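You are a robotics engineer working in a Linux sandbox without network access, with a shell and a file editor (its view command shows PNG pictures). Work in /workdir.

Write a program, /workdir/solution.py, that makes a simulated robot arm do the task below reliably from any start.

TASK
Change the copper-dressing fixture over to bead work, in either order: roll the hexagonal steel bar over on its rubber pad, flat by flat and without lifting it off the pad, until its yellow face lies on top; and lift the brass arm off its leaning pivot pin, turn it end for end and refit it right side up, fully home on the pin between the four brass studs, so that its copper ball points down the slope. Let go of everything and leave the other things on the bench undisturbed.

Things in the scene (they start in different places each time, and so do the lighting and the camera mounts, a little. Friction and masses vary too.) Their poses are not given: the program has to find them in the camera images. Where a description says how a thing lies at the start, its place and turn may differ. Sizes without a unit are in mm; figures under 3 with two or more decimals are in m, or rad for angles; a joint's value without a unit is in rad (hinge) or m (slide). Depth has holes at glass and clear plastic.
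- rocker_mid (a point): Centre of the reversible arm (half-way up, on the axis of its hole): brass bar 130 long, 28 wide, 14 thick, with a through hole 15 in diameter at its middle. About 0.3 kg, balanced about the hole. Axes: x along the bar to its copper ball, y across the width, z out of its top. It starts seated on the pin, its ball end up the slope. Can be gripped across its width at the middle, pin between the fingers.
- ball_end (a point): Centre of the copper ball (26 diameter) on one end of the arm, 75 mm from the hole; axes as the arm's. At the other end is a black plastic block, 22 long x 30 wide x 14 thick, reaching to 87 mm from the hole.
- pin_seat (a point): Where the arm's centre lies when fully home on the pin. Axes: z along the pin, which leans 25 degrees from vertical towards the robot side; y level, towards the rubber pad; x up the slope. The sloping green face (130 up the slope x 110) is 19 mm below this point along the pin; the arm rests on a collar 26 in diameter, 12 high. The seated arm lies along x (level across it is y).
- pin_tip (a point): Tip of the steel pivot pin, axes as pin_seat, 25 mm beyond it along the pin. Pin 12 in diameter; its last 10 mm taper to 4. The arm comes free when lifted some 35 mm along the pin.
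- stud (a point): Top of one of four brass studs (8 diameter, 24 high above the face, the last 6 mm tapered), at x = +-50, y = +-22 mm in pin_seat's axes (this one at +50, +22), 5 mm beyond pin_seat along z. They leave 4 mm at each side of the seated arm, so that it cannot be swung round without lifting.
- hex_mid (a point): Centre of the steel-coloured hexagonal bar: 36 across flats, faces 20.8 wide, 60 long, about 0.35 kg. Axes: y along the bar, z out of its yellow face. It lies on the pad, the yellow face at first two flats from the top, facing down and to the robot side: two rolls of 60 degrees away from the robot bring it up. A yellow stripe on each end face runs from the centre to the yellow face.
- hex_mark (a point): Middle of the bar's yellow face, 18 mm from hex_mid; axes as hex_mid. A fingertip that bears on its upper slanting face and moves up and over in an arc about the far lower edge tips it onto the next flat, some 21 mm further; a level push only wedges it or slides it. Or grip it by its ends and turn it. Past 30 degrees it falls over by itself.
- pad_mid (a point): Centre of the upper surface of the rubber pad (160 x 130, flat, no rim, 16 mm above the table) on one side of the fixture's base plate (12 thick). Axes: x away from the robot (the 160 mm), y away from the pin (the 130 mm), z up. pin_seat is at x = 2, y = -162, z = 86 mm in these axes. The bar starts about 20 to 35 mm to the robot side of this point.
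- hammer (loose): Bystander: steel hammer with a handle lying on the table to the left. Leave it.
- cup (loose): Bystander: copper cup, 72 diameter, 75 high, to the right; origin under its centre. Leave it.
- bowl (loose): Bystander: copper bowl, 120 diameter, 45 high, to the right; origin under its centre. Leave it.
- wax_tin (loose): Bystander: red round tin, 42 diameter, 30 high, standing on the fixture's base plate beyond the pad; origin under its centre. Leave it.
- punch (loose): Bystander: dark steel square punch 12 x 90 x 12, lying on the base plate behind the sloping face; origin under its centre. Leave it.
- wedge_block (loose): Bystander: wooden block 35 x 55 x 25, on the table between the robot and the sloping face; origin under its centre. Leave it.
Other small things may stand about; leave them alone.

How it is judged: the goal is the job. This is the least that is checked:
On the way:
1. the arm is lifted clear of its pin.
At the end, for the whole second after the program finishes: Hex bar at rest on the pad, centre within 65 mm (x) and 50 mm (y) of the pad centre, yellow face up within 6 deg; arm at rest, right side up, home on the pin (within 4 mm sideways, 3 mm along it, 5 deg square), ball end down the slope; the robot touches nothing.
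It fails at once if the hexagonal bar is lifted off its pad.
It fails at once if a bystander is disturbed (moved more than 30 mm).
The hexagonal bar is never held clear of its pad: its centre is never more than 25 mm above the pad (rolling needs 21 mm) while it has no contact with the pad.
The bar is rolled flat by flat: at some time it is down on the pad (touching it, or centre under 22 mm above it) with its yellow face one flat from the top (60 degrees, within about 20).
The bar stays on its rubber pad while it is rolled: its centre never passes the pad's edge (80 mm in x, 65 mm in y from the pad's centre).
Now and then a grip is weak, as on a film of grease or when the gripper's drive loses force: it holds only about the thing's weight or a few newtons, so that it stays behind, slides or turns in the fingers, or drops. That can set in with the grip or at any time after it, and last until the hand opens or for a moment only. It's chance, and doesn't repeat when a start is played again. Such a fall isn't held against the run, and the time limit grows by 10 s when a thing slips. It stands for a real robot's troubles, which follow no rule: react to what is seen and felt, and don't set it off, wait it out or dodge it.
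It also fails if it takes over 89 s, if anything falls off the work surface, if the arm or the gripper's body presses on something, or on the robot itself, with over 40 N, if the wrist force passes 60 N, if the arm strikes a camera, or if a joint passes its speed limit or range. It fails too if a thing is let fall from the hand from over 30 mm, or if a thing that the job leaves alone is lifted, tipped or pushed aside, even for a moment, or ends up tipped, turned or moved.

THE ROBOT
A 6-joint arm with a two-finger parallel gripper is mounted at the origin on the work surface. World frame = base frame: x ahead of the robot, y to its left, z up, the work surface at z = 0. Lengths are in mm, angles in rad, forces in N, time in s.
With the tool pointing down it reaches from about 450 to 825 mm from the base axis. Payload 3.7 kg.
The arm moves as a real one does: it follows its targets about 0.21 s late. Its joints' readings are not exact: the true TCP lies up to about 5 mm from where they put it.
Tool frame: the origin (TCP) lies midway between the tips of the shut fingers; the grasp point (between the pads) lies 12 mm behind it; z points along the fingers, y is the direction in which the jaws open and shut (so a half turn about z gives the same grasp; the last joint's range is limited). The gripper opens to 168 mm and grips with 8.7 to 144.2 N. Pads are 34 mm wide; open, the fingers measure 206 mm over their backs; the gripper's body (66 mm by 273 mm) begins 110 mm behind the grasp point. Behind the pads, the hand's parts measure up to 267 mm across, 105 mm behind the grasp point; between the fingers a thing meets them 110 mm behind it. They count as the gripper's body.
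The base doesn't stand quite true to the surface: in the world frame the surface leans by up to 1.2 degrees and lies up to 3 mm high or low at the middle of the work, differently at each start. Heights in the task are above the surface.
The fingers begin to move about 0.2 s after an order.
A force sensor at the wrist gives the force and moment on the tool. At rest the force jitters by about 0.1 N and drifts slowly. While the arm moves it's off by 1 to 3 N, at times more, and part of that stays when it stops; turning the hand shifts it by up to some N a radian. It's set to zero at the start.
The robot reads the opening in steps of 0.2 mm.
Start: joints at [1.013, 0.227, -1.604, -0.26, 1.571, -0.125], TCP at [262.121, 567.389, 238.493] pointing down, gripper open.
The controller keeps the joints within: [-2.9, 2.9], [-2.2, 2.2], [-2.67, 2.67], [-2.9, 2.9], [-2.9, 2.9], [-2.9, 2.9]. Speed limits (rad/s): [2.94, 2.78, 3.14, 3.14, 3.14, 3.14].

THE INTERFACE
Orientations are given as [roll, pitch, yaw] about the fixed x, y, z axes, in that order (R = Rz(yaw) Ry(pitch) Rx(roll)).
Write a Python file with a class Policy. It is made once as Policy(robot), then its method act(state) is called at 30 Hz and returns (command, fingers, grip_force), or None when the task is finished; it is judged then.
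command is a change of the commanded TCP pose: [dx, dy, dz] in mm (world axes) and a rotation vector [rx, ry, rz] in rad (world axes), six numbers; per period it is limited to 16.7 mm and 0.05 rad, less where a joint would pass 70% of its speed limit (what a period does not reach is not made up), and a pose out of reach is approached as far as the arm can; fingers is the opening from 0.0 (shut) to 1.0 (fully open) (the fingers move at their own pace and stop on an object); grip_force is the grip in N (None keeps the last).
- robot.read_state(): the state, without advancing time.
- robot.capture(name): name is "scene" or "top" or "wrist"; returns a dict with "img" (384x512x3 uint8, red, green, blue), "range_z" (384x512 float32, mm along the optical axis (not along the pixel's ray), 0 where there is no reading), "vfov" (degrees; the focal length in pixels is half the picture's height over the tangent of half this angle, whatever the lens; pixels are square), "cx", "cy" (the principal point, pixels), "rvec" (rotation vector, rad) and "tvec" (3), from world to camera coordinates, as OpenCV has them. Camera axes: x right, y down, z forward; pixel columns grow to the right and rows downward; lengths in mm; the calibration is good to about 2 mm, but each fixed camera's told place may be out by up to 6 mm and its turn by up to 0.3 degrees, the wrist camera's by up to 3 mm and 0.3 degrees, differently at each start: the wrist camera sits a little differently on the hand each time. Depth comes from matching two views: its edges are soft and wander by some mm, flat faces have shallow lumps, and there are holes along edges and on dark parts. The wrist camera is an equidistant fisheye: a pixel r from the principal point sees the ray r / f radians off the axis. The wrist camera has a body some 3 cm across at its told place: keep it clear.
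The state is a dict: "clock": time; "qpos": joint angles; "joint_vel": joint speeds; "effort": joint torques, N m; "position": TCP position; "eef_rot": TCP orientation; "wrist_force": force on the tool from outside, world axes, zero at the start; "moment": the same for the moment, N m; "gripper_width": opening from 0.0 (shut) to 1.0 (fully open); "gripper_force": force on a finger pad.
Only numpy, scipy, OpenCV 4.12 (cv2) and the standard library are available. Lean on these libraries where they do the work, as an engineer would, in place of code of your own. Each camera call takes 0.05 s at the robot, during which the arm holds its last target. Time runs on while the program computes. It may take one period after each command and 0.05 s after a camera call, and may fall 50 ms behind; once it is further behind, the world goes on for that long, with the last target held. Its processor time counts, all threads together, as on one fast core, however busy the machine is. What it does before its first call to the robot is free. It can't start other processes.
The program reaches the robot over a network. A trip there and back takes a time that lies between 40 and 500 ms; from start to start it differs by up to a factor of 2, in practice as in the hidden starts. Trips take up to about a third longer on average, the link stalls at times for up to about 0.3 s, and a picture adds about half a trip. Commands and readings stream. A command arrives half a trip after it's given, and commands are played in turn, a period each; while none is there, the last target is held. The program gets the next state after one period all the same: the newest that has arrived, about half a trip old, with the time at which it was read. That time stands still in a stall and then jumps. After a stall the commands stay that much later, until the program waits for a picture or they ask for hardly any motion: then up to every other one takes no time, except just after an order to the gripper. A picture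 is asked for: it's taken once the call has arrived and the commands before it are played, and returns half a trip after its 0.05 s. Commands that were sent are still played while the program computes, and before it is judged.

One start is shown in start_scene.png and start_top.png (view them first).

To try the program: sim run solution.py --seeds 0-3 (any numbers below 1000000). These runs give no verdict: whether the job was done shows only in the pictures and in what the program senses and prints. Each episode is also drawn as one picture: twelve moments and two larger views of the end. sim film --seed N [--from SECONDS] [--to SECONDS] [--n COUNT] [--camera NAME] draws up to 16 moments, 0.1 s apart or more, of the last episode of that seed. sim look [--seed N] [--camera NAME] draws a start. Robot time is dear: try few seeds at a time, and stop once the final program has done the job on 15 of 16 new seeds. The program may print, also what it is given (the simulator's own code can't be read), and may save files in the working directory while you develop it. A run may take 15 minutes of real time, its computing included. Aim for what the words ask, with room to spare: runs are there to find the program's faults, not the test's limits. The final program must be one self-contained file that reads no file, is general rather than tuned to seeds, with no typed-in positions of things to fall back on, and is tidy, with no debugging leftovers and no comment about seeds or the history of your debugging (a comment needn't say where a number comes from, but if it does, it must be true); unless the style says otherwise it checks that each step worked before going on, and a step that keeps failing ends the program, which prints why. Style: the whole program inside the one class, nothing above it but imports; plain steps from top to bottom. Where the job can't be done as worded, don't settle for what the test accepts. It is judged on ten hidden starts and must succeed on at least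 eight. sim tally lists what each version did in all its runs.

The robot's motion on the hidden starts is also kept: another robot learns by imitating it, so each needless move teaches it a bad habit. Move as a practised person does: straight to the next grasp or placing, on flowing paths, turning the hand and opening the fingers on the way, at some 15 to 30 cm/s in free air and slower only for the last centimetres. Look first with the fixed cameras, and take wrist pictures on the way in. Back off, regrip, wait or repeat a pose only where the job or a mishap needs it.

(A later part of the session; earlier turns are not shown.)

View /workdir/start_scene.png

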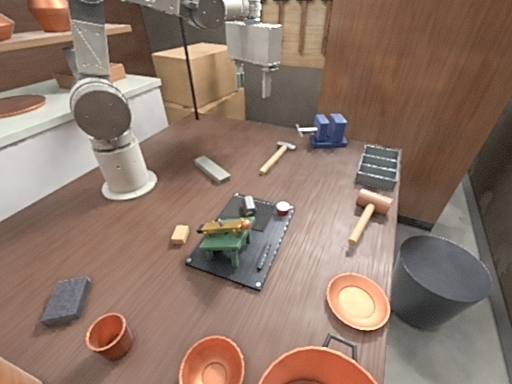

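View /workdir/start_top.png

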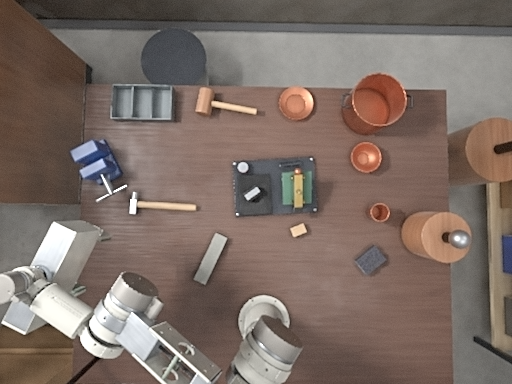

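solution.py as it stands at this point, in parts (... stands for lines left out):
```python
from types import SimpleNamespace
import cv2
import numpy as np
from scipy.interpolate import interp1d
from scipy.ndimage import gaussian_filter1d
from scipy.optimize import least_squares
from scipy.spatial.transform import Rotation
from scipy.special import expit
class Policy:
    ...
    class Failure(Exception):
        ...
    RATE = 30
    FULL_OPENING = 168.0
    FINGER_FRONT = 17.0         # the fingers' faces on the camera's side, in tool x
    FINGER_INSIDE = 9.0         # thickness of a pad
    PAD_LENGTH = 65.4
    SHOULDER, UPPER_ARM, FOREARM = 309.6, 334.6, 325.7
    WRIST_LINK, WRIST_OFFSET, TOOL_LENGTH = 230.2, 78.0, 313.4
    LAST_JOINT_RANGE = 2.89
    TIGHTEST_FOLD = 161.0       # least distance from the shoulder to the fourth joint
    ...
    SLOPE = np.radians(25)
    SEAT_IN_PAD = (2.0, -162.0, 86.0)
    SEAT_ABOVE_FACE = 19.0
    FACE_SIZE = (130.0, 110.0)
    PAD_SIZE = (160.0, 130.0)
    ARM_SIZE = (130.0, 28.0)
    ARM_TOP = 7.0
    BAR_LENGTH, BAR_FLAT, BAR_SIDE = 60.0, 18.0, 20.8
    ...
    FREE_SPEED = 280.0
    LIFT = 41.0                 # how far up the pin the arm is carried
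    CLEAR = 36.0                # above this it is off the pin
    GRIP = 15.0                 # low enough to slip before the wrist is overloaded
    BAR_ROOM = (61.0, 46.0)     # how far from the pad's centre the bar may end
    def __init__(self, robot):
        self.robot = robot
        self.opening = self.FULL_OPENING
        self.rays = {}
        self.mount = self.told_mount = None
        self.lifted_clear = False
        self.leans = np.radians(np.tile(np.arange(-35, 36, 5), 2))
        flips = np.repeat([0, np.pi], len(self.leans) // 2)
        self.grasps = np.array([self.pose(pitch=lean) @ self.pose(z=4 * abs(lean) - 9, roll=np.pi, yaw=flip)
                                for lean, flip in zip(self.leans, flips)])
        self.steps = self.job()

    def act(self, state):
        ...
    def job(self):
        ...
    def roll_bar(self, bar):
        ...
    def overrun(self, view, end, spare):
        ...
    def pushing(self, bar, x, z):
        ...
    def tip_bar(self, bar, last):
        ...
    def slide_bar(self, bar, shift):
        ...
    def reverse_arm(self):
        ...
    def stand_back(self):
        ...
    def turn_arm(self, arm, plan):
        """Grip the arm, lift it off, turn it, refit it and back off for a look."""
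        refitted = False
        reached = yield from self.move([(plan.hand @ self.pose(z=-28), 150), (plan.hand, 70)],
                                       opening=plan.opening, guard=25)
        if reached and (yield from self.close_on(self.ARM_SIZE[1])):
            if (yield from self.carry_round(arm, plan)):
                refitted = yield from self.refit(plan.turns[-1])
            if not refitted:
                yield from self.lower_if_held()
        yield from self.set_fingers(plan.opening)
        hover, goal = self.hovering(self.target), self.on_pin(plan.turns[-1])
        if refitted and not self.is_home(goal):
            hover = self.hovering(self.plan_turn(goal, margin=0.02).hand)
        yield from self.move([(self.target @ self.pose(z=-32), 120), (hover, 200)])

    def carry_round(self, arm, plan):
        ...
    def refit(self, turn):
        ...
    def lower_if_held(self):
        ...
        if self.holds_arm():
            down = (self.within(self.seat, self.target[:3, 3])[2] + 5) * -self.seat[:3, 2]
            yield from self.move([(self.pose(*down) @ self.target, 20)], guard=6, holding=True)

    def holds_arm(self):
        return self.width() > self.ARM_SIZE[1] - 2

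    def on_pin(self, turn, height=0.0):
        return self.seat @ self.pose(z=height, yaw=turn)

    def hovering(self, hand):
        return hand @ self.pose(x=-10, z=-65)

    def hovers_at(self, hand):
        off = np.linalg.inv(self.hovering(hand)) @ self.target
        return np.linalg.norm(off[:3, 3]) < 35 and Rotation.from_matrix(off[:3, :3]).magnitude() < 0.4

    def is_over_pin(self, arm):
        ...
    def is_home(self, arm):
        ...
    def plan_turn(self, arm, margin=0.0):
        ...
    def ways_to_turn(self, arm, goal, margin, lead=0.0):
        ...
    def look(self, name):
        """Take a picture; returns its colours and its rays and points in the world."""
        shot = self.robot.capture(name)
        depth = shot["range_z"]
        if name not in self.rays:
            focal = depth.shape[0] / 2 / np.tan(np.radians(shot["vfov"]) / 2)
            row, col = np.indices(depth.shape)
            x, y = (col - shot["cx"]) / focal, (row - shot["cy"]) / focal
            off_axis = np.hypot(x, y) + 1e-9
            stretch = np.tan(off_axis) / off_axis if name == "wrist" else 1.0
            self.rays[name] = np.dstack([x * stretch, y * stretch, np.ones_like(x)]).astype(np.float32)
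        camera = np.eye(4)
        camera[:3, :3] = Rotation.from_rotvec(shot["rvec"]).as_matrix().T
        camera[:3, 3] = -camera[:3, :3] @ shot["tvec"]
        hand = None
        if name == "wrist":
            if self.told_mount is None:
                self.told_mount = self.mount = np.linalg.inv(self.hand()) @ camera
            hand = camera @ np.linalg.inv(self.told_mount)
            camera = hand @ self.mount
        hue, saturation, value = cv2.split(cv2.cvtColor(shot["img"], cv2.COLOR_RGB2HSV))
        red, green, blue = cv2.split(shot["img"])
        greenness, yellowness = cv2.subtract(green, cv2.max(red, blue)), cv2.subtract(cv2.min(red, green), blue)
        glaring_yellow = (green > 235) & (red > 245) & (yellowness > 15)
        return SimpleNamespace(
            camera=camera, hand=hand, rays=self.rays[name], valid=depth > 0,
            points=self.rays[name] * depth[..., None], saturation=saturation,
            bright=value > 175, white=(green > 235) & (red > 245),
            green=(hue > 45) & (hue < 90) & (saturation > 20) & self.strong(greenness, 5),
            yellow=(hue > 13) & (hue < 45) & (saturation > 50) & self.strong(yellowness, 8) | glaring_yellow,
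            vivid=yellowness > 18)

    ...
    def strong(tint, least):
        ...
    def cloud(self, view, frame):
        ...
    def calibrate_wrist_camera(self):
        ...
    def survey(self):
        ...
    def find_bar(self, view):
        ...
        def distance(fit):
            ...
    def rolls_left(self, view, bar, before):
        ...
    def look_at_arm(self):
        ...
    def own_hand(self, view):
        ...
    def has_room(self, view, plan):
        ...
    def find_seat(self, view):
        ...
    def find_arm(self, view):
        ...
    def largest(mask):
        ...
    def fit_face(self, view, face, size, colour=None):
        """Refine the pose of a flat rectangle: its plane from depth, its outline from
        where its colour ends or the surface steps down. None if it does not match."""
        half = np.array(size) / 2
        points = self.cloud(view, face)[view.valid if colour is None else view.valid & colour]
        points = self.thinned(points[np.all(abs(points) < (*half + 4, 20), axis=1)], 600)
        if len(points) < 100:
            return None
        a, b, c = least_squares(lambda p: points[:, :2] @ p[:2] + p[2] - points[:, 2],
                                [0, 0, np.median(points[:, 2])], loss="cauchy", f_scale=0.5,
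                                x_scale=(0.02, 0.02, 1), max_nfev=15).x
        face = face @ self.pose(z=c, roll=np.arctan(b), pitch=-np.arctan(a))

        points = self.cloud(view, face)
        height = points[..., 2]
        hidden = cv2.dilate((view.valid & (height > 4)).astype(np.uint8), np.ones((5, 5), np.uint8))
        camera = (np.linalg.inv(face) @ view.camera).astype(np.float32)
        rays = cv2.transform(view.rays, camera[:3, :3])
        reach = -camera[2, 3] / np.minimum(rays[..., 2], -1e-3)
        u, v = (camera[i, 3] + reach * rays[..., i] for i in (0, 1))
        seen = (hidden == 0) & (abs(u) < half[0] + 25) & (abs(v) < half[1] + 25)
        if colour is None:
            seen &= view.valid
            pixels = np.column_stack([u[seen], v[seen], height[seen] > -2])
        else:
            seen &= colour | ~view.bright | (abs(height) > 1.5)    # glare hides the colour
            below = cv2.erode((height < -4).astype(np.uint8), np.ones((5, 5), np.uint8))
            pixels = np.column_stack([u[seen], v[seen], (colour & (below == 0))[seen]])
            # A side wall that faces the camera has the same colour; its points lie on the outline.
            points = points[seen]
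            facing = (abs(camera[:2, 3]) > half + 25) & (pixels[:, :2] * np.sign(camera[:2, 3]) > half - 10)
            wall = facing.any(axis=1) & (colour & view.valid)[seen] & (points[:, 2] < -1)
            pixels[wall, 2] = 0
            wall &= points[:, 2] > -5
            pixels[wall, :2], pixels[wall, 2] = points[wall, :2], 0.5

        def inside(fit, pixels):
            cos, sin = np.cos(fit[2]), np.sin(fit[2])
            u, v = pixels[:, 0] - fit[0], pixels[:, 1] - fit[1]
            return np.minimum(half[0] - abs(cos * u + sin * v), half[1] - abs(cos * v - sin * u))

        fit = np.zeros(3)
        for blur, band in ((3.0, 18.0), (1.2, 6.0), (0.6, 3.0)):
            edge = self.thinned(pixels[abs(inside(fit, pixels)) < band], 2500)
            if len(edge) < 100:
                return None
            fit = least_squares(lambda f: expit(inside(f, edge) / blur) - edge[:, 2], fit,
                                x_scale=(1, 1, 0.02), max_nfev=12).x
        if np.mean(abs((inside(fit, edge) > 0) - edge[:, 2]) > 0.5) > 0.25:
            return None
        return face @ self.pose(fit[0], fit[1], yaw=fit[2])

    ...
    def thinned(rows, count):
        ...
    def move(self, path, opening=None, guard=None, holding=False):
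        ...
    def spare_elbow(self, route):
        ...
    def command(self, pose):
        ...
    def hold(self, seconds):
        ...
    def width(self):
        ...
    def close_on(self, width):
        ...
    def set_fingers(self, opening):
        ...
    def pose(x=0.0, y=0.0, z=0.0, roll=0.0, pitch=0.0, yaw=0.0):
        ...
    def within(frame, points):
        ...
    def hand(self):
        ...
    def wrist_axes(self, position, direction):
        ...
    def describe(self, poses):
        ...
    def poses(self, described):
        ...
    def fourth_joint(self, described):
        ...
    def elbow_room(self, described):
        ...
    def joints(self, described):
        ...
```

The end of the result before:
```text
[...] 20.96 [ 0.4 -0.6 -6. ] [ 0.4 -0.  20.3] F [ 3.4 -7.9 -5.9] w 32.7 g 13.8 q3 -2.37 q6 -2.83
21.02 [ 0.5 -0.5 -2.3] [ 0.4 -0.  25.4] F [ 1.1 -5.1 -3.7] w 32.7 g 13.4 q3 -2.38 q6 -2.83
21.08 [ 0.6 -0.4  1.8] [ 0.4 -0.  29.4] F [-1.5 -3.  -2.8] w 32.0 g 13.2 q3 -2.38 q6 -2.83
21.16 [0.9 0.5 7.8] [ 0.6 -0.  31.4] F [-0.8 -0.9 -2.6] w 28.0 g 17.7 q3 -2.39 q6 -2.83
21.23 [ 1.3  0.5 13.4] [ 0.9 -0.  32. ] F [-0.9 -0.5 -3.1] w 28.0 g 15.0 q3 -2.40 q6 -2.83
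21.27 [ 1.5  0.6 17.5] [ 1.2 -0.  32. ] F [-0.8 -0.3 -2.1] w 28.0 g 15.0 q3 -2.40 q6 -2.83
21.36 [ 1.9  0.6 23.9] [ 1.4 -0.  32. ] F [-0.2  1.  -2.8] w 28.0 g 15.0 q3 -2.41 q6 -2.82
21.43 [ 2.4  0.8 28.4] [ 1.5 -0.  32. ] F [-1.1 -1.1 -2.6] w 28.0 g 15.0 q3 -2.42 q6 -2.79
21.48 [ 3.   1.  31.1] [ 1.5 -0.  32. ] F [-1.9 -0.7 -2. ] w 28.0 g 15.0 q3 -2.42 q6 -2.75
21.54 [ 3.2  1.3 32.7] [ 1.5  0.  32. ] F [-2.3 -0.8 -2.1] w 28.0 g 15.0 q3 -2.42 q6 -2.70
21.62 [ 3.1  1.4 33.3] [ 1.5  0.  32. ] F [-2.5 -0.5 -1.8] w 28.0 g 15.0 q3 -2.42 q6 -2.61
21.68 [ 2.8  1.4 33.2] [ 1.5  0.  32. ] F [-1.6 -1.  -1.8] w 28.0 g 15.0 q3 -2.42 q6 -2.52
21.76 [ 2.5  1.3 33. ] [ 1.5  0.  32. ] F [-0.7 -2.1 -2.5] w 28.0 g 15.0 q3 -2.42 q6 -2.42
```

```bash
cd /workdir; python3 - <<'E'
s=open('solution.py').read()
def rep(a,b):
    global s
    assert s.count(a)==1,(a,s.count(a))
    s=s.replace(a,b)
rep("> 0.5) > 0.25:","> 0.5) > 0.33:")
rep("        hover, goal = self.hovering(self.target), self.on_pin(plan.turns[-1])\n","        raised = np.clip(self.within(self.seat, self.target[:3, 3])[2] + 8, 0, 32)\n        hover, goal = self.hovering(self.target @ self.pose(z=raised)), self.on_pin(plan.turns[-1])\n")
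rep("[(self.target @ self.pose(z=-32), 120), (hover, 200)]","[(self.target @ self.pose(z=raised - 32), 120), (hover, 200)]")
rep("        self.mount = self.told_mount = None\n","        self.state = self.target = None     # newest reading, commanded hand pose\n        self.pad = self.seat = None         # poses of pad_mid and pin_seat\n        self.mount = self.told_mount = None\n")
rep("        self.leans = np","        # Grasps of the arm (hand in its axes): leaning about the jaws' axis, either way round.\n        self.leans = np")
rep("    def on_pin(self, turn, height=0.0):\n","    def on_pin(self, turn, height=0.0):\n        \"\"\"Pose of the arm on the pin's axis; turn 0 has the ball up the slope.\"\"\"\n")
rep("    def hovering(self, hand):\n","    def hovering(self, hand):\n        \"\"\"Where the hand takes its picture on the way in to a grasp.\"\"\"\n")
rep("returns its colours and its rays and points in the world.","returns its colour masks, its rays and points, and the camera's pose.")
open('solution.py','w').write(s)
E
cat solution.py; awk 'length>120' solution.py
```

```text
from types import SimpleNamespace

import cv2
import numpy as np
from scipy.interpolate import interp1d
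from scipy.ndimage import gaussian_filter1d
from scipy.optimize import least_squares
from scipy.spatial.transform import Rotation
from scipy.special import expit


class Policy:
    """Rolls the hexagonal bar yellow face up, then turns the brass arm end for end.

    Poses are 4 x 4 matrices, lengths mm, angles rad. The steps are generators
    that yield one command per control period.
    """

    class Failure(Exception):
        """A step that cannot be done."""

    # The robot.
    RATE = 30
    FULL_OPENING = 168.0
    FINGER_FRONT = 17.0         # the fingers' faces on the camera's side, in tool x
    FINGER_INSIDE = 9.0         # thickness of a pad
    PAD_LENGTH = 65.4
    SHOULDER, UPPER_ARM, FOREARM = 309.6, 334.6, 325.7
    WRIST_LINK, WRIST_OFFSET, TOOL_LENGTH = 230.2, 78.0, 313.4
    LAST_JOINT_RANGE = 2.89
    TIGHTEST_FOLD = 161.0       # least distance from the shoulder to the fourth joint

    # The fixture.
    SLOPE = np.radians(25)
    SEAT_IN_PAD = (2.0, -162.0, 86.0)
    SEAT_ABOVE_FACE = 19.0
    FACE_SIZE = (130.0, 110.0)
    PAD_SIZE = (160.0, 130.0)
    ARM_SIZE = (130.0, 28.0)
    ARM_TOP = 7.0
    BAR_LENGTH, BAR_FLAT, BAR_SIDE = 60.0, 18.0, 20.8

    # The way of working.
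    FREE_SPEED = 280.0
    LIFT = 41.0                 # how far up the pin the arm is carried
    CLEAR = 36.0                # above this it is off the pin
    GRIP = 15.0                 # low enough to slip before the wrist is overloaded
    BAR_ROOM = (61.0, 46.0)     # how far from the pad's centre the bar may end

    def __init__(self, robot):
        self.robot = robot
        self.opening = self.FULL_OPENING
        self.rays = {}
        self.state = self.target = None     # newest reading, commanded hand pose
        self.pad = self.seat = None         # poses of pad_mid and pin_seat
        self.mount = self.told_mount = None
        self.lifted_clear = False
        # Grasps of the arm (hand in its axes): leaning about the jaws' axis, either way round.
        self.leans = np.radians(np.tile(np.arange(-35, 36, 5), 2))
        flips = np.repeat([0, np.pi], len(self.leans) // 2)
        self.grasps = np.array([self.pose(pitch=lean) @ self.pose(z=4 * abs(lean) - 9, roll=np.pi, yaw=flip)
                                for lean, flip in zip(self.leans, flips)])
        self.steps = self.job()

    def act(self, state):
        self.state = state
        try:
            return next(self.steps, None)
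        except self.Failure as why:
            print(f"Stopped: {why}")
            return None

    # ---------------------------------------------------------------- the job

    def job(self):
        self.calibrate_wrist_camera()
        bar = self.survey()
        self.target = self.hand()
        yield from self.roll_bar(bar)
        yield from self.reverse_arm()
        print("Done: yellow face up, arm home with its ball down the slope.")

    def roll_bar(self, bar):
        """Tip the bar away from the robot, a flat at a time, until yellow is on top."""
        yield from self.move([(self.pushing(bar, -40, 70), self.FREE_SPEED)], opening=8)
        view = self.look("wrist")
        self.pad = self.fit_face(view, self.pad, self.PAD_SIZE)
        if self.pad is None:
            raise self.Failure("the rubber pad is not where the top camera saw it")
        rolls = 2
        for _ in range(8):
            bar = self.find_bar(view)
            rolls = self.rolls_left(view, bar, rolls)
            end = bar @ self.pose(x=rolls * self.BAR_SIDE)
            if np.any(self.overrun(view, end, spare=1.5 * rolls)):
                yield from self.slide_bar(bar, -self.overrun(view, end, spare=12))
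            elif rolls:
                yield from self.tip_bar(bar, last=rolls == 1)
            else:
                return
            view = self.look("wrist")
        raise self.Failure("the bar keeps failing to roll yellow face up")

    def overrun(self, view, end, spare):
        """By how much (pad x, y) a bar ending here lacks room, on the pad or to things beyond it."""
        place, room = self.within(self.pad, end[:3, 3])[:2], np.subtract(self.BAR_ROOM, spare)
        over = place - np.clip(place, -room, room)
        x, y, z = cv2.split(self.cloud(view, end))
        beyond = view.valid & (self.cloud(view, self.pad)[..., 0] > self.PAD_SIZE[0] / 2 + 4)
        ahead = x[beyond & (abs(y) < self.BAR_LENGTH / 2 + 3) & (z > 8) & (z < 45)]
        if len(ahead) > 50:
            lacking = self.BAR_SIDE + 3 + spare - np.partition(ahead, 20)[20]
            over[0] = max(over[0], lacking) if lacking > 0 else over[0]
        return over

    def pushing(self, bar, x, z):
        """Hand pose with the fingers' front faces x beyond the bar's centre, their
        tips z above the pad, and the wide body leaning clear of the fixture."""
        return bar @ self.pose(x=x - self.FINGER_FRONT, z=z, roll=np.pi - 0.07)

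    def tip_bar(self, bar, last):
        """Push the bar's near edge up and over its far lower edge. The fingers rise
        a little faster than the edge does, so that friction helps and cannot wedge."""
        side, radius = self.BAR_SIDE, 2 * self.BAR_FLAT
        path = []
        if self.within(bar, self.target[:3, 3])[2] > 20:
            path.append((self.pushing(bar, -side - 8, 24), 150))
        path.append((self.pushing(bar, -side - 4, 6), 70))
        for turn in np.radians(np.linspace(0, 40, 6)):
            angle = np.pi / 6 + turn
            path.append((self.pushing(bar, side / 2 - radius * np.cos(angle),
                                      radius * np.sin(angle) - 11 + 8 * turn), 40))
        if last:
            path.append((self.pushing(bar, -12, 60), 100))
        else:
            path += [(self.pushing(bar, -7, 24), 40), (self.pushing(bar, -7, 8), 60)]
        if not (yield from self.move(path, guard=20)):
            yield from self.move([(self.pushing(bar, -45, 60), 100)])
        yield from self.hold(0.15)

    def slide_bar(self, bar, shift):
        """Take the bar by its ends and slide it along the pad by shift (pad x, y)."""
        moved = bar.copy()
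        moved[:3, 3] += self.pad[:3, :2] @ shift
        grip, behind = self.pose(z=19, roll=np.pi), self.pose(x=-48, z=19, roll=np.pi)
        wide = self.BAR_LENGTH + 18
        yield from self.set_fingers(wide)
        if (yield from self.move([(bar @ grip @ self.pose(x=-20, z=-15), 150), (bar @ grip, 80)], guard=20)):
            if (yield from self.close_on(self.BAR_LENGTH)):
                yield from self.move([(moved @ grip, 70)], guard=20)
                yield from self.hold(0.15)
                bar = moved
            yield from self.set_fingers(wide)
        yield from self.move([(bar @ behind, 150)])
        yield from self.set_fingers(8)

    def reverse_arm(self):
        """Turn the arm until it is home on its pin with the ball down the slope."""
        self.seat = self.pad @ self.pose(*self.SEAT_IN_PAD, pitch=-self.SLOPE)
        plan = self.plan_turn(self.seat, margin=0.02)
        hover = self.hovering(plan.hand)
        risen = self.pose(z=max(0, 55 - self.within(self.pad, self.target[:3, 3])[2])) @ self.target
        over = self.poses(np.average(self.describe(np.array([risen, hover])), 0, (2, 1))[None])[0]
        over[2, 3] = hover[2, 3] - 5
        yield from self.move([(risen, 150), (over, self.FREE_SPEED), (hover, self.FREE_SPEED)], opening=plan.opening)
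        for _ in range(10):
            view, arm = self.look_at_arm()
            if arm is None:
                yield from self.stand_back()
                view, arm = self.look_at_arm()
            if arm is None:
                raise self.Failure("the brass arm is not to be seen lying on a broad face")
            if self.lifted_clear and self.is_home(arm):
                return
            plan = self.plan_turn(arm)
            if not self.is_over_pin(arm) and not self.has_room(view, plan):
                raise self.Failure("the brass arm has fallen where the hand cannot take it")
            if self.hovers_at(plan.hand):
                yield from self.turn_arm(arm, plan)
            else:
                hover = self.hovering(plan.hand)
                across = self.pose(z=max(0, self.target[2, 3] - hover[2, 3])) @ hover
                yield from self.move([(across, 200), (hover, 200)], opening=plan.opening, guard=25)
        raise self.Failure("the arm keeps failing to go home on its pin")

    def stand_back(self):
        """Rise to where the wrist camera sees all round the fixture."""
        high = self.pad @ self.pose(*self.SEAT_IN_PAD) @ self.pose(x=-70, z=150, roll=np.pi)
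        yield from self.move([(self.target @ self.pose(z=-30), 150), (high, self.FREE_SPEED)], opening=80)
        yield from self.hold(0.2)

    def turn_arm(self, arm, plan):
        """Grip the arm, lift it off, turn it, refit it and back off for a look."""
        refitted = False
        reached = yield from self.move([(plan.hand @ self.pose(z=-28), 150), (plan.hand, 70)],
                                       opening=plan.opening, guard=25)
        if reached and (yield from self.close_on(self.ARM_SIZE[1])):
            if (yield from self.carry_round(arm, plan)):
                refitted = yield from self.refit(plan.turns[-1])
            if not refitted:
                yield from self.lower_if_held()
        yield from self.set_fingers(plan.opening)
        raised = np.clip(self.within(self.seat, self.target[:3, 3])[2] + 8, 0, 32)
        hover, goal = self.hovering(self.target @ self.pose(z=raised)), self.on_pin(plan.turns[-1])
        if refitted and not self.is_home(goal):
            hover = self.hovering(self.plan_turn(goal, margin=0.02).hand)
        yield from self.move([(self.target @ self.pose(z=raised - 32), 120), (hover, 200)])

    def carry_round(self, arm, plan):
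        """Lift the arm and turn it plumb above the pin's tip. False if it is lost."""
        if self.is_over_pin(arm):
            rise = (self.LIFT - self.within(self.seat, arm[:3, 3])[2]) * self.seat[:3, 2]
            path = [(self.pose(*rise) @ plan.hand, 80)]
        else:
            path = [(self.pose(z=self.seat[2, 3] + 75 - arm[2, 3]) @ plan.hand, 150),
                    (self.on_pin(plan.turns[0], self.LIFT + 20) @ plan.grasp, 150)]
        uphill = self.pose(*1.5 * self.seat[:3, 0])
        path += [(uphill @ self.on_pin(turn, self.LIFT) @ plan.grasp, 150) for turn in plan.turns[1:]]
        return (yield from self.move(path, guard=30, holding=True))

    def refit(self, turn):
        """See how the arm really lies in the fingers, then lower its hole onto the pin."""
        for _ in range(4):
            view, arm = self.look_at_arm()
            if arm is None or np.any(abs(self.within(arm, view.hand[:3, 3]) - (0, 0, -6)) > (25, 6, 13)):
                return False
            grasp = np.linalg.inv(arm) @ view.hand
            self.lifted_clear |= self.within(self.seat, arm[:3, 3])[2] > self.CLEAR
            if self.lifted_clear:
                lowered = yield from self.move([(self.on_pin(turn, 37) @ grasp, 30),
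                                                (self.on_pin(turn, 22) @ grasp, 28),
                                                (self.on_pin(turn, 0.5) @ grasp, 45)], guard=18, holding=True)
                height = self.within(self.seat, (self.hand() @ np.linalg.inv(grasp))[:3, 3])[2]
                if lowered or height < 18:
                    yield from self.hold(0.15)
                    return True
            if not (yield from self.move([(self.on_pin(turn, self.LIFT + 2) @ grasp, 60)], holding=True)):
                return False
            yield from self.hold(0.15)
        return False

    def lower_if_held(self):
        """Bring a badly held arm down until it bears on something, so that it is not dropped."""
        if self.holds_arm():
            yield from self.hold(0.4)
        if self.holds_arm():
            down = (self.within(self.seat, self.target[:3, 3])[2] + 5) * -self.seat[:3, 2]
            yield from self.move([(self.pose(*down) @ self.target, 20)], guard=6, holding=True)

    def holds_arm(self):
        return self.width() > self.ARM_SIZE[1] - 2

    def on_pin(self, turn, height=0.0):
        """Pose of the arm on the pin's axis; turn 0 has the ball up the slope."""
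        return self.seat @ self.pose(z=height, yaw=turn)

    def hovering(self, hand):
        """Where the hand takes its picture on the way in to a grasp."""
        return hand @ self.pose(x=-10, z=-65)

    def hovers_at(self, hand):
        off = np.linalg.inv(self.hovering(hand)) @ self.target
        return np.linalg.norm(off[:3, 3]) < 35 and Rotation.from_matrix(off[:3, :3]).magnitude() < 0.4

    def is_over_pin(self, arm):
        return np.hypot(*self.within(self.seat, arm[:3, 3])[:2]) < 7

    def is_home(self, arm):
        error = np.linalg.inv(self.on_pin(np.pi)) @ arm
        return (np.hypot(*error[:2, 3]) < 4 and abs(error[2, 3]) < 2
                and Rotation.from_matrix(error[:3, :3]).magnitude() < np.radians(4))

    # --------------------------------------------------------------- planning

    def plan_turn(self, arm, margin=0.0):
        """Choose a grasp and the angles about the pin to carry the arm through.

        The last joint's range can be a few degrees short of the half turn. The jaws
        then close that much ahead of the arm, which follows as it leaves the studs.
        Close to the robot the elbow lacks room as well; the arm is then refitted
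        crosswise first, and turned the rest of the way with a second grasp.
        """
        plans = [plan for lead in np.arange(0, 0.35 - margin, 0.04)
                 for plan in self.ways_to_turn(arm, np.pi, margin, lead)]
        if not plans:
            for across in np.radians([90, -90, 75, -75, 105, -105, 60, -60, 120, -120]):
                sequels = self.ways_to_turn(self.on_pin(across), np.pi, margin + 0.02)
                for plan in self.ways_to_turn(arm, across, margin) if sequels else []:
                    plan.cost += min(sequel.cost + abs(sequel.first - plan.last) for sequel in sequels)
                    plans.append(plan)
        if not plans:
            raise self.Failure("no grasp of the brass arm is within the joints' ranges")
        now = self.describe(self.target)[6]
        return min(plans, key=lambda plan: plan.cost + abs(plan.first - now))

    def ways_to_turn(self, arm, goal, margin, lead=0.0):
        """All grasps and senses of turning that bring the arm to the goal angle."""
        along = self.seat[:3, :3].T @ arm[:3, 0]
        start = np.arctan2(along[1], along[0])
        ahead = (goal - start) % (2 * np.pi)
        ways = []
        for sweep in (ahead, ahead - 2 * np.pi):
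            if not lead <= abs(sweep) < 1.1 * np.pi:
                continue
            turns = start + np.linspace(np.copysign(lead, sweep), sweep, 9)
< truncated lines 306-414 >
...1][:, 1]
        guess = [*top.mean(axis=0), np.arctan(-axis[0] / axis[1])]
        points = points[raised]
        near = abs(self.within(self.pose(*guess[:2], yaw=guess[2]), points)[:, :2]) < (26, 36)
        points = self.thinned(points[near.all(axis=1)], 800)

        def distance(fit):
            x, y, z = self.within(self.pose(*fit[:2], self.BAR_FLAT, yaw=fit[2]), points).T
            flats = np.maximum(abs(z), abs(x) * np.sqrt(3) / 2 + abs(z) / 2)
            return np.maximum(flats - self.BAR_FLAT, abs(y) - self.BAR_LENGTH / 2)

        x, y, yaw = least_squares(distance, guess, loss="cauchy", x_scale=(1, 1, 0.03), max_nfev=12).x
        return self.pad @ self.pose(x, y, yaw=yaw)

    def rolls_left(self, view, bar, before):
        """How many flats the yellow face is from the top, rolling away from the robot.
        Unseen, it is underneath, unless it was about to come up and the top is in glare."""
        x, y, z = cv2.split(self.cloud(view, bar @ self.pose(z=self.BAR_FLAT)))
        on_bar = view.valid & (np.hypot(x, z) < 24) & (abs(y) < 26) & (z > -3)
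        flats = np.round(np.arctan2(-x[on_bar], z[on_bar]) / (np.pi / 3)).astype(int) % 6
        share = np.bincount(flats, (view.yellow & view.vivid)[on_bar], 6) / (np.bincount(flats, minlength=6) + 50)
        if share.max() > 0.35:
            return int(np.argmax(share))
        return 0 if before <= 1 and view.white[on_bar][flats == 0].mean() > 0.5 else 2

    def look_at_arm(self):
        """The joints' errors change with the posture, so the pin is found afresh with the arm."""
        view = self.look("wrist")
        self.find_seat(view)
        return view, self.find_arm(view)

    def own_hand(self, view):
        """The pixels that show the gripper itself."""
        x, y, z = cv2.split(self.cloud(view, view.hand))
        return (z < -70) | ((z < 3) & (abs(x) < self.FINGER_FRONT + 3) & (abs(y) > self.ARM_SIZE[1] / 2 - 1))

    def has_room(self, view, plan):
        """Whether the open fingers and the gripper's body would touch nothing at the grasp."""
        x, y, z = self.cloud(view, plan.hand)[view.valid & ~self.own_hand(view)].T
        fingers = (abs(x) < self.FINGER_FRONT + 2) & (abs(abs(y) - plan.opening / 2 - 10) < 12) & (z < 0) & (z > -117)
        body = (abs(x) < 38) & (abs(y) < 142) & (z < -112) & (z > -300)
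        return np.sum(fingers | body) < 60

    def find_seat(self, view):
        """Refine the pin's pose from the green face, if enough of it shows."""
        known = self.seat @ self.pose(z=-self.SEAT_ABOVE_FACE)
        face = self.fit_face(view, known, self.FACE_SIZE, view.green)
        if face is not None and np.linalg.norm(face[:3, 3] - known[:3, 3]) < 10:
            self.seat = face @ self.pose(z=self.SEAT_ABOVE_FACE)

    def find_arm(self, view):
        """Pose of the brass arm, wherever it is held or lies near the fixture, or None."""
        points = self.cloud(view, self.seat)
        near = (abs(points[..., 0]) < 280) & (abs(points[..., 1]) < 200)
        brass = view.yellow & view.vivid & view.valid & near & ~self.own_hand(view)
        patch = self.largest(cv2.morphologyEx(brass.astype(np.uint8), cv2.MORPH_OPEN, np.ones((7, 7), np.uint8)))
        if patch is None:
            return None
        points = self.thinned(points[patch], 1500)
        for keep in (80, 90, 100):
            centre = points.mean(axis=0)
            axes = np.linalg.eigh(np.cov(points.T))[1]
            off = abs((points - centre) @ axes[:, 0])
            points = points[off <= np.percentile(off, keep)]
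        camera, hand = np.linalg.inv(self.seat) @ view.camera, np.linalg.inv(self.seat) @ view.hand
        up = axes[:, 0] * np.sign(axes[:, 0] @ (camera[:3, 3] - centre))
        along = axes[:, 2] * np.sign(axes[:, 2] @ hand[:3, 0])
        # The hand may hide one end; the end on the camera's side always shows.
        centre += along * (np.percentile((points - centre) @ along, 99) - self.ARM_SIZE[0] / 2)
        guess = np.eye(4)
        guess[:3] = np.column_stack([along, np.cross(up, along), up, centre])
        top = self.fit_face(view, self.seat @ guess, self.ARM_SIZE, view.yellow)
        if top is None:
            return None
        x, y, z = cv2.split(self.cloud(view, top))
        ends = view.valid & (abs(abs(x) - 77) < 8) & (abs(y) < 8) & (abs(z - 2) < 7)
        ball_ahead = np.sum((view.saturation[ends] > 60) == (x[ends] > 0)) >= ends.sum() / 2
        return top @ self.pose(z=-self.ARM_TOP, yaw=0 if ball_ahead else np.pi)

    @staticmethod
    def largest(mask):
        """The largest connected patch of a mask, or None if there is none worth the name."""
        count, labels, stats, _ = cv2.connectedComponentsWithStats(mask.astype(np.uint8))
        if count < 2 or stats[1:, cv2.CC_STAT_AREA].max() < 30:
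            return None
        return labels == 1 + np.argmax(stats[1:, cv2.CC_STAT_AREA])

    def fit_face(self, view, face, size, colour=None):
        """Refine the pose of a flat rectangle: its plane from depth, its outline from
        where its colour ends or the surface steps down. None if it does not match."""
        half = np.array(size) / 2
        points = self.cloud(view, face)[view.valid if colour is None else view.valid & colour]
        points = self.thinned(points[np.all(abs(points) < (*half + 4, 20), axis=1)], 600)
        if len(points) < 100:
            return None
        a, b, c = least_squares(lambda p: points[:, :2] @ p[:2] + p[2] - points[:, 2],
                                [0, 0, np.median(points[:, 2])], loss="cauchy", f_scale=0.5,
                                x_scale=(0.02, 0.02, 1), max_nfev=15).x
        face = face @ self.pose(z=c, roll=np.arctan(b), pitch=-np.arctan(a))

        points = self.cloud(view, face)
        height = points[..., 2]
        hidden = cv2.dilate((view.valid & (height > 4)).astype(np.uint8), np.ones((5, 5), np.uint8))
        camera = (np.linalg.inv(face) @ view.camera).astype(np.float32)
        rays = cv2.transform(view.rays, camera[:3, :3])
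        reach = -camera[2, 3] / np.minimum(rays[..., 2], -1e-3)
        u, v = (camera[i, 3] + reach * rays[..., i] for i in (0, 1))
        seen = (hidden == 0) & (abs(u) < half[0] + 25) & (abs(v) < half[1] + 25)
        if colour is None:
            seen &= view.valid
            pixels = np.column_stack([u[seen], v[seen], height[seen] > -2])
        else:
            seen &= colour | ~view.bright | (abs(height) > 1.5)    # glare hides the colour
            below = cv2.erode((height < -4).astype(np.uint8), np.ones((5, 5), np.uint8))
            pixels = np.column_stack([u[seen], v[seen], (colour & (below == 0))[seen]])
            # A side wall that faces the camera has the same colour; its points lie on the outline.
            points = points[seen]
            facing = (abs(camera[:2, 3]) > half + 25) & (pixels[:, :2] * np.sign(camera[:2, 3]) > half - 10)
            wall = facing.any(axis=1) & (colour & view.valid)[seen] & (points[:, 2] < -1)
            pixels[wall, 2] = 0
            wall &= points[:, 2] > -5
            pixels[wall, :2], pixels[wall, 2] = points[wall, :2], 0.5

        def inside(fit, pixels):
            cos, sin = np.cos(fit[2]), np.sin(fit[2])
            u, v = pixels[:, 0] - fit[0], pixels[:, 1] - fit[1]
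            return np.minimum(half[0] - abs(cos * u + sin * v), half[1] - abs(cos * v - sin * u))

        fit = np.zeros(3)
        for blur, band in ((3.0, 18.0), (1.2, 6.0), (0.6, 3.0)):
            edge = self.thinned(pixels[abs(inside(fit, pixels)) < band], 2500)
            if len(edge) < 100:
                return None
            fit = least_squares(lambda f: expit(inside(f, edge) / blur) - edge[:, 2], fit,
                                x_scale=(1, 1, 0.02), max_nfev=12).x
        if np.mean(abs((inside(fit, edge) > 0) - edge[:, 2]) > 0.5) > 0.33:
            return None
        return face @ self.pose(fit[0], fit[1], yaw=fit[2])

    @staticmethod
    def thinned(rows, count):
        return rows[np.random.default_rng(0).permutation(len(rows))[:count]]

    # ----------------------------------------------------------------- motion

    def move(self, path, opening=None, guard=None, holding=False):
        """Flow through a list of (pose, speed). Stops and returns False if the wrist
        force changes by more than guard, or if the arm it is holding leaves the fingers."""
        if opening is not None:
            self.opening = opening
        knots = self.describe(np.array([self.target] + [pose for pose, _ in path]))
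        knots[:, 6] = np.clip(knots[:, 6], -self.LAST_JOINT_RANGE, self.LAST_JOINT_RANGE)
        route = interp1d(range(len(knots)), knots, axis=0)(np.linspace(0, len(path), 8 * len(path) + 1))
        route = self.spare_elbow(route)
        poses = self.poses(route)
        turned = Rotation.from_matrix(poses[1:, :3, :3] @ poses[:-1, :3, :3].transpose(0, 2, 1)).magnitude()
        travelled = np.linalg.norm(np.diff(route[:, :3], axis=0), axis=1)
        swung = abs(np.diff(self.joints(route), axis=0)).max(axis=1)
        tilted = np.linalg.norm(np.diff(route[:, 3:6], axis=0), axis=1)
        speeds = np.repeat([speed for _, speed in path], 8)
        spans = np.max([travelled / speeds, turned / 1.4, tilted / 0.7, swung / 1.7], axis=0)
        times = np.r_[0, np.cumsum(spans + 1e-4)]
        ticks = np.arange(-4, times[-1] * self.RATE + 5) / self.RATE
        route = interp1d(times, route, axis=0)(np.clip(ticks, 0, times[-1]))
        route = gaussian_filter1d(route, 2, axis=0, mode="nearest", radius=4)
        rest = self.state["wrist_force"]
        for pose in self.poses(route[1:]):
            if guard and np.linalg.norm(self.state["wrist_force"] - rest) > guard:
                yield from self.move([(self.hand(), 150)])
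                return False
            if holding and not self.holds_arm():
                return False
            yield self.command(pose)
        return True

    def spare_elbow(self, route):
        """Stand the hand more upright wherever the elbow would fold too far."""
        for _ in range(6):
            lacking = np.maximum(0, -self.elbow_room(route))
            route[:, 3:5] *= 1 - lacking[:, None] / 80
            route[:, 3:6] /= np.linalg.norm(route[:, 3:6], axis=1, keepdims=True)
        return route

    def command(self, pose):
        shift = pose[:3, 3] - self.target[:3, 3]
        turn = Rotation.from_matrix(pose[:3, :3] @ self.target[:3, :3].T).as_rotvec()
        self.target = pose
        return np.r_[shift, turn], self.opening / self.FULL_OPENING, self.GRIP

    def hold(self, seconds):
        for _ in range(round(seconds * self.RATE)):
            yield self.command(self.target)

    def width(self):
        return self.state["gripper_width"] * self.FULL_OPENING

    def close_on(self, width):
        """Shut the fingers; True once they bear on something of this width."""
        self.opening = 0
        for _ in range(2 * self.RATE):
            yield self.command(self.target)
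            if self.width() < width - 4:
                break
            if self.width() < width + 8 and self.state["gripper_force"] > 0.7 * self.GRIP:
                return True
        return False

    def set_fingers(self, opening):
        """Order an opening and wait until the fingers are nearly there."""
        self.opening = opening
        for _ in range(3 * self.RATE):
            if abs(self.width() - opening) < 8 and self.state["gripper_force"] < 2:
                return
            yield self.command(self.target)
        raise self.Failure("the fingers do not reach their opening")

    # --------------------------------------------------------------- geometry

    @staticmethod
    def pose(x=0.0, y=0.0, z=0.0, roll=0.0, pitch=0.0, yaw=0.0):
        pose = np.eye(4)
        pose[:3, :3] = Rotation.from_euler("xyz", [roll, pitch, yaw]).as_matrix()
        pose[:3, 3] = x, y, z
        return pose

    @staticmethod
    def within(frame, points):
        return (points - frame[:3, 3]) @ frame[:3, :3]

    def hand(self):
        return self.pose(*self.state["position"], *self.state["eef_rot"])

    def wrist_axes(self, position, direction):
        """The base joint's angle, the wrist's centre and the fifth joint's axis."""
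        centre = position - self.TOOL_LENGTH * direction
        x, y = centre[..., 0], centre[..., 1]
        base = np.arctan2(y, x) - np.arcsin(self.WRIST_OFFSET / np.hypot(x, y))
        axis = np.cross(direction, np.stack([-np.sin(base), np.cos(base), 0 * base], axis=-1))
        return base, centre, axis / np.linalg.norm(axis, axis=-1, keepdims=True)

    def describe(self, poses):
        """Hand poses as position, pointing direction and last joint's angle:
        numbers that can be interpolated without leaving that joint's range."""
        _, _, axis = self.wrist_axes(poses[..., :3, 3], poses[..., :3, 2])
        last = np.arctan2(-np.sum(poses[..., :3, 1] * axis, -1), np.sum(poses[..., :3, 0] * axis, -1))
        return np.concatenate([poses[..., :3, 3], poses[..., :3, 2], last[..., None]], axis=-1)

    def poses(self, described):
        """The inverse of describe, for a list."""
        position, last = described[:, :3], described[:, 6:]
        z = described[:, 3:6] / np.linalg.norm(described[:, 3:6], axis=1, keepdims=True)
        _, _, axis = self.wrist_axes(position, z)
        x = np.cos(last) * axis + np.sin(last) * np.cross(z, axis)
        poses = np.tile(np.eye(4), (len(described), 1, 1))
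        poses[:, :3] = np.stack([x, np.cross(z, x), z, position], axis=-1)
        return poses

    def fourth_joint(self, described):
        """The base joint's angle, the fourth joint's place out from and above the
        shoulder, and the wrist link's angle from the vertical."""
        base, centre, axis = self.wrist_axes(described[..., :3], described[..., 3:6])
        outward = np.stack([np.cos(base), np.sin(base), 0 * base], axis=-1)
        place = centre - self.WRIST_LINK * axis
        return (base, np.sum(place * outward, -1), place[..., 2] - self.SHOULDER,
                np.arctan2(np.sum(axis * outward, -1), axis[..., 2]))

    def elbow_room(self, described):
        """How much nearer the fourth joint may come to the shoulder or the column under it."""
        _, out, up, _ = self.fourth_joint(described)
        return np.hypot(out, np.maximum(up, 0)) - self.TIGHTEST_FOLD

    def joints(self, described):
        """Joint angles for described poses."""
        base, out, up, link = self.fourth_joint(described)
        a, b = self.UPPER_ARM, self.FOREARM
        bend = np.arccos(np.clip((out ** 2 + up ** 2 - a ** 2 - b ** 2) / (2 * a * b), -1, 1))
        shoulder = np.arctan2(out, up) - np.arctan2(b * np.sin(bend), a + b * np.cos(bend))
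        sideways = np.arccos(described[..., 3] * np.sin(base) - described[..., 4] * np.cos(base))
        return np.stack([base, shoulder, -bend, link - shoulder - bend, sideways, described[..., 6]], axis=-1)
```

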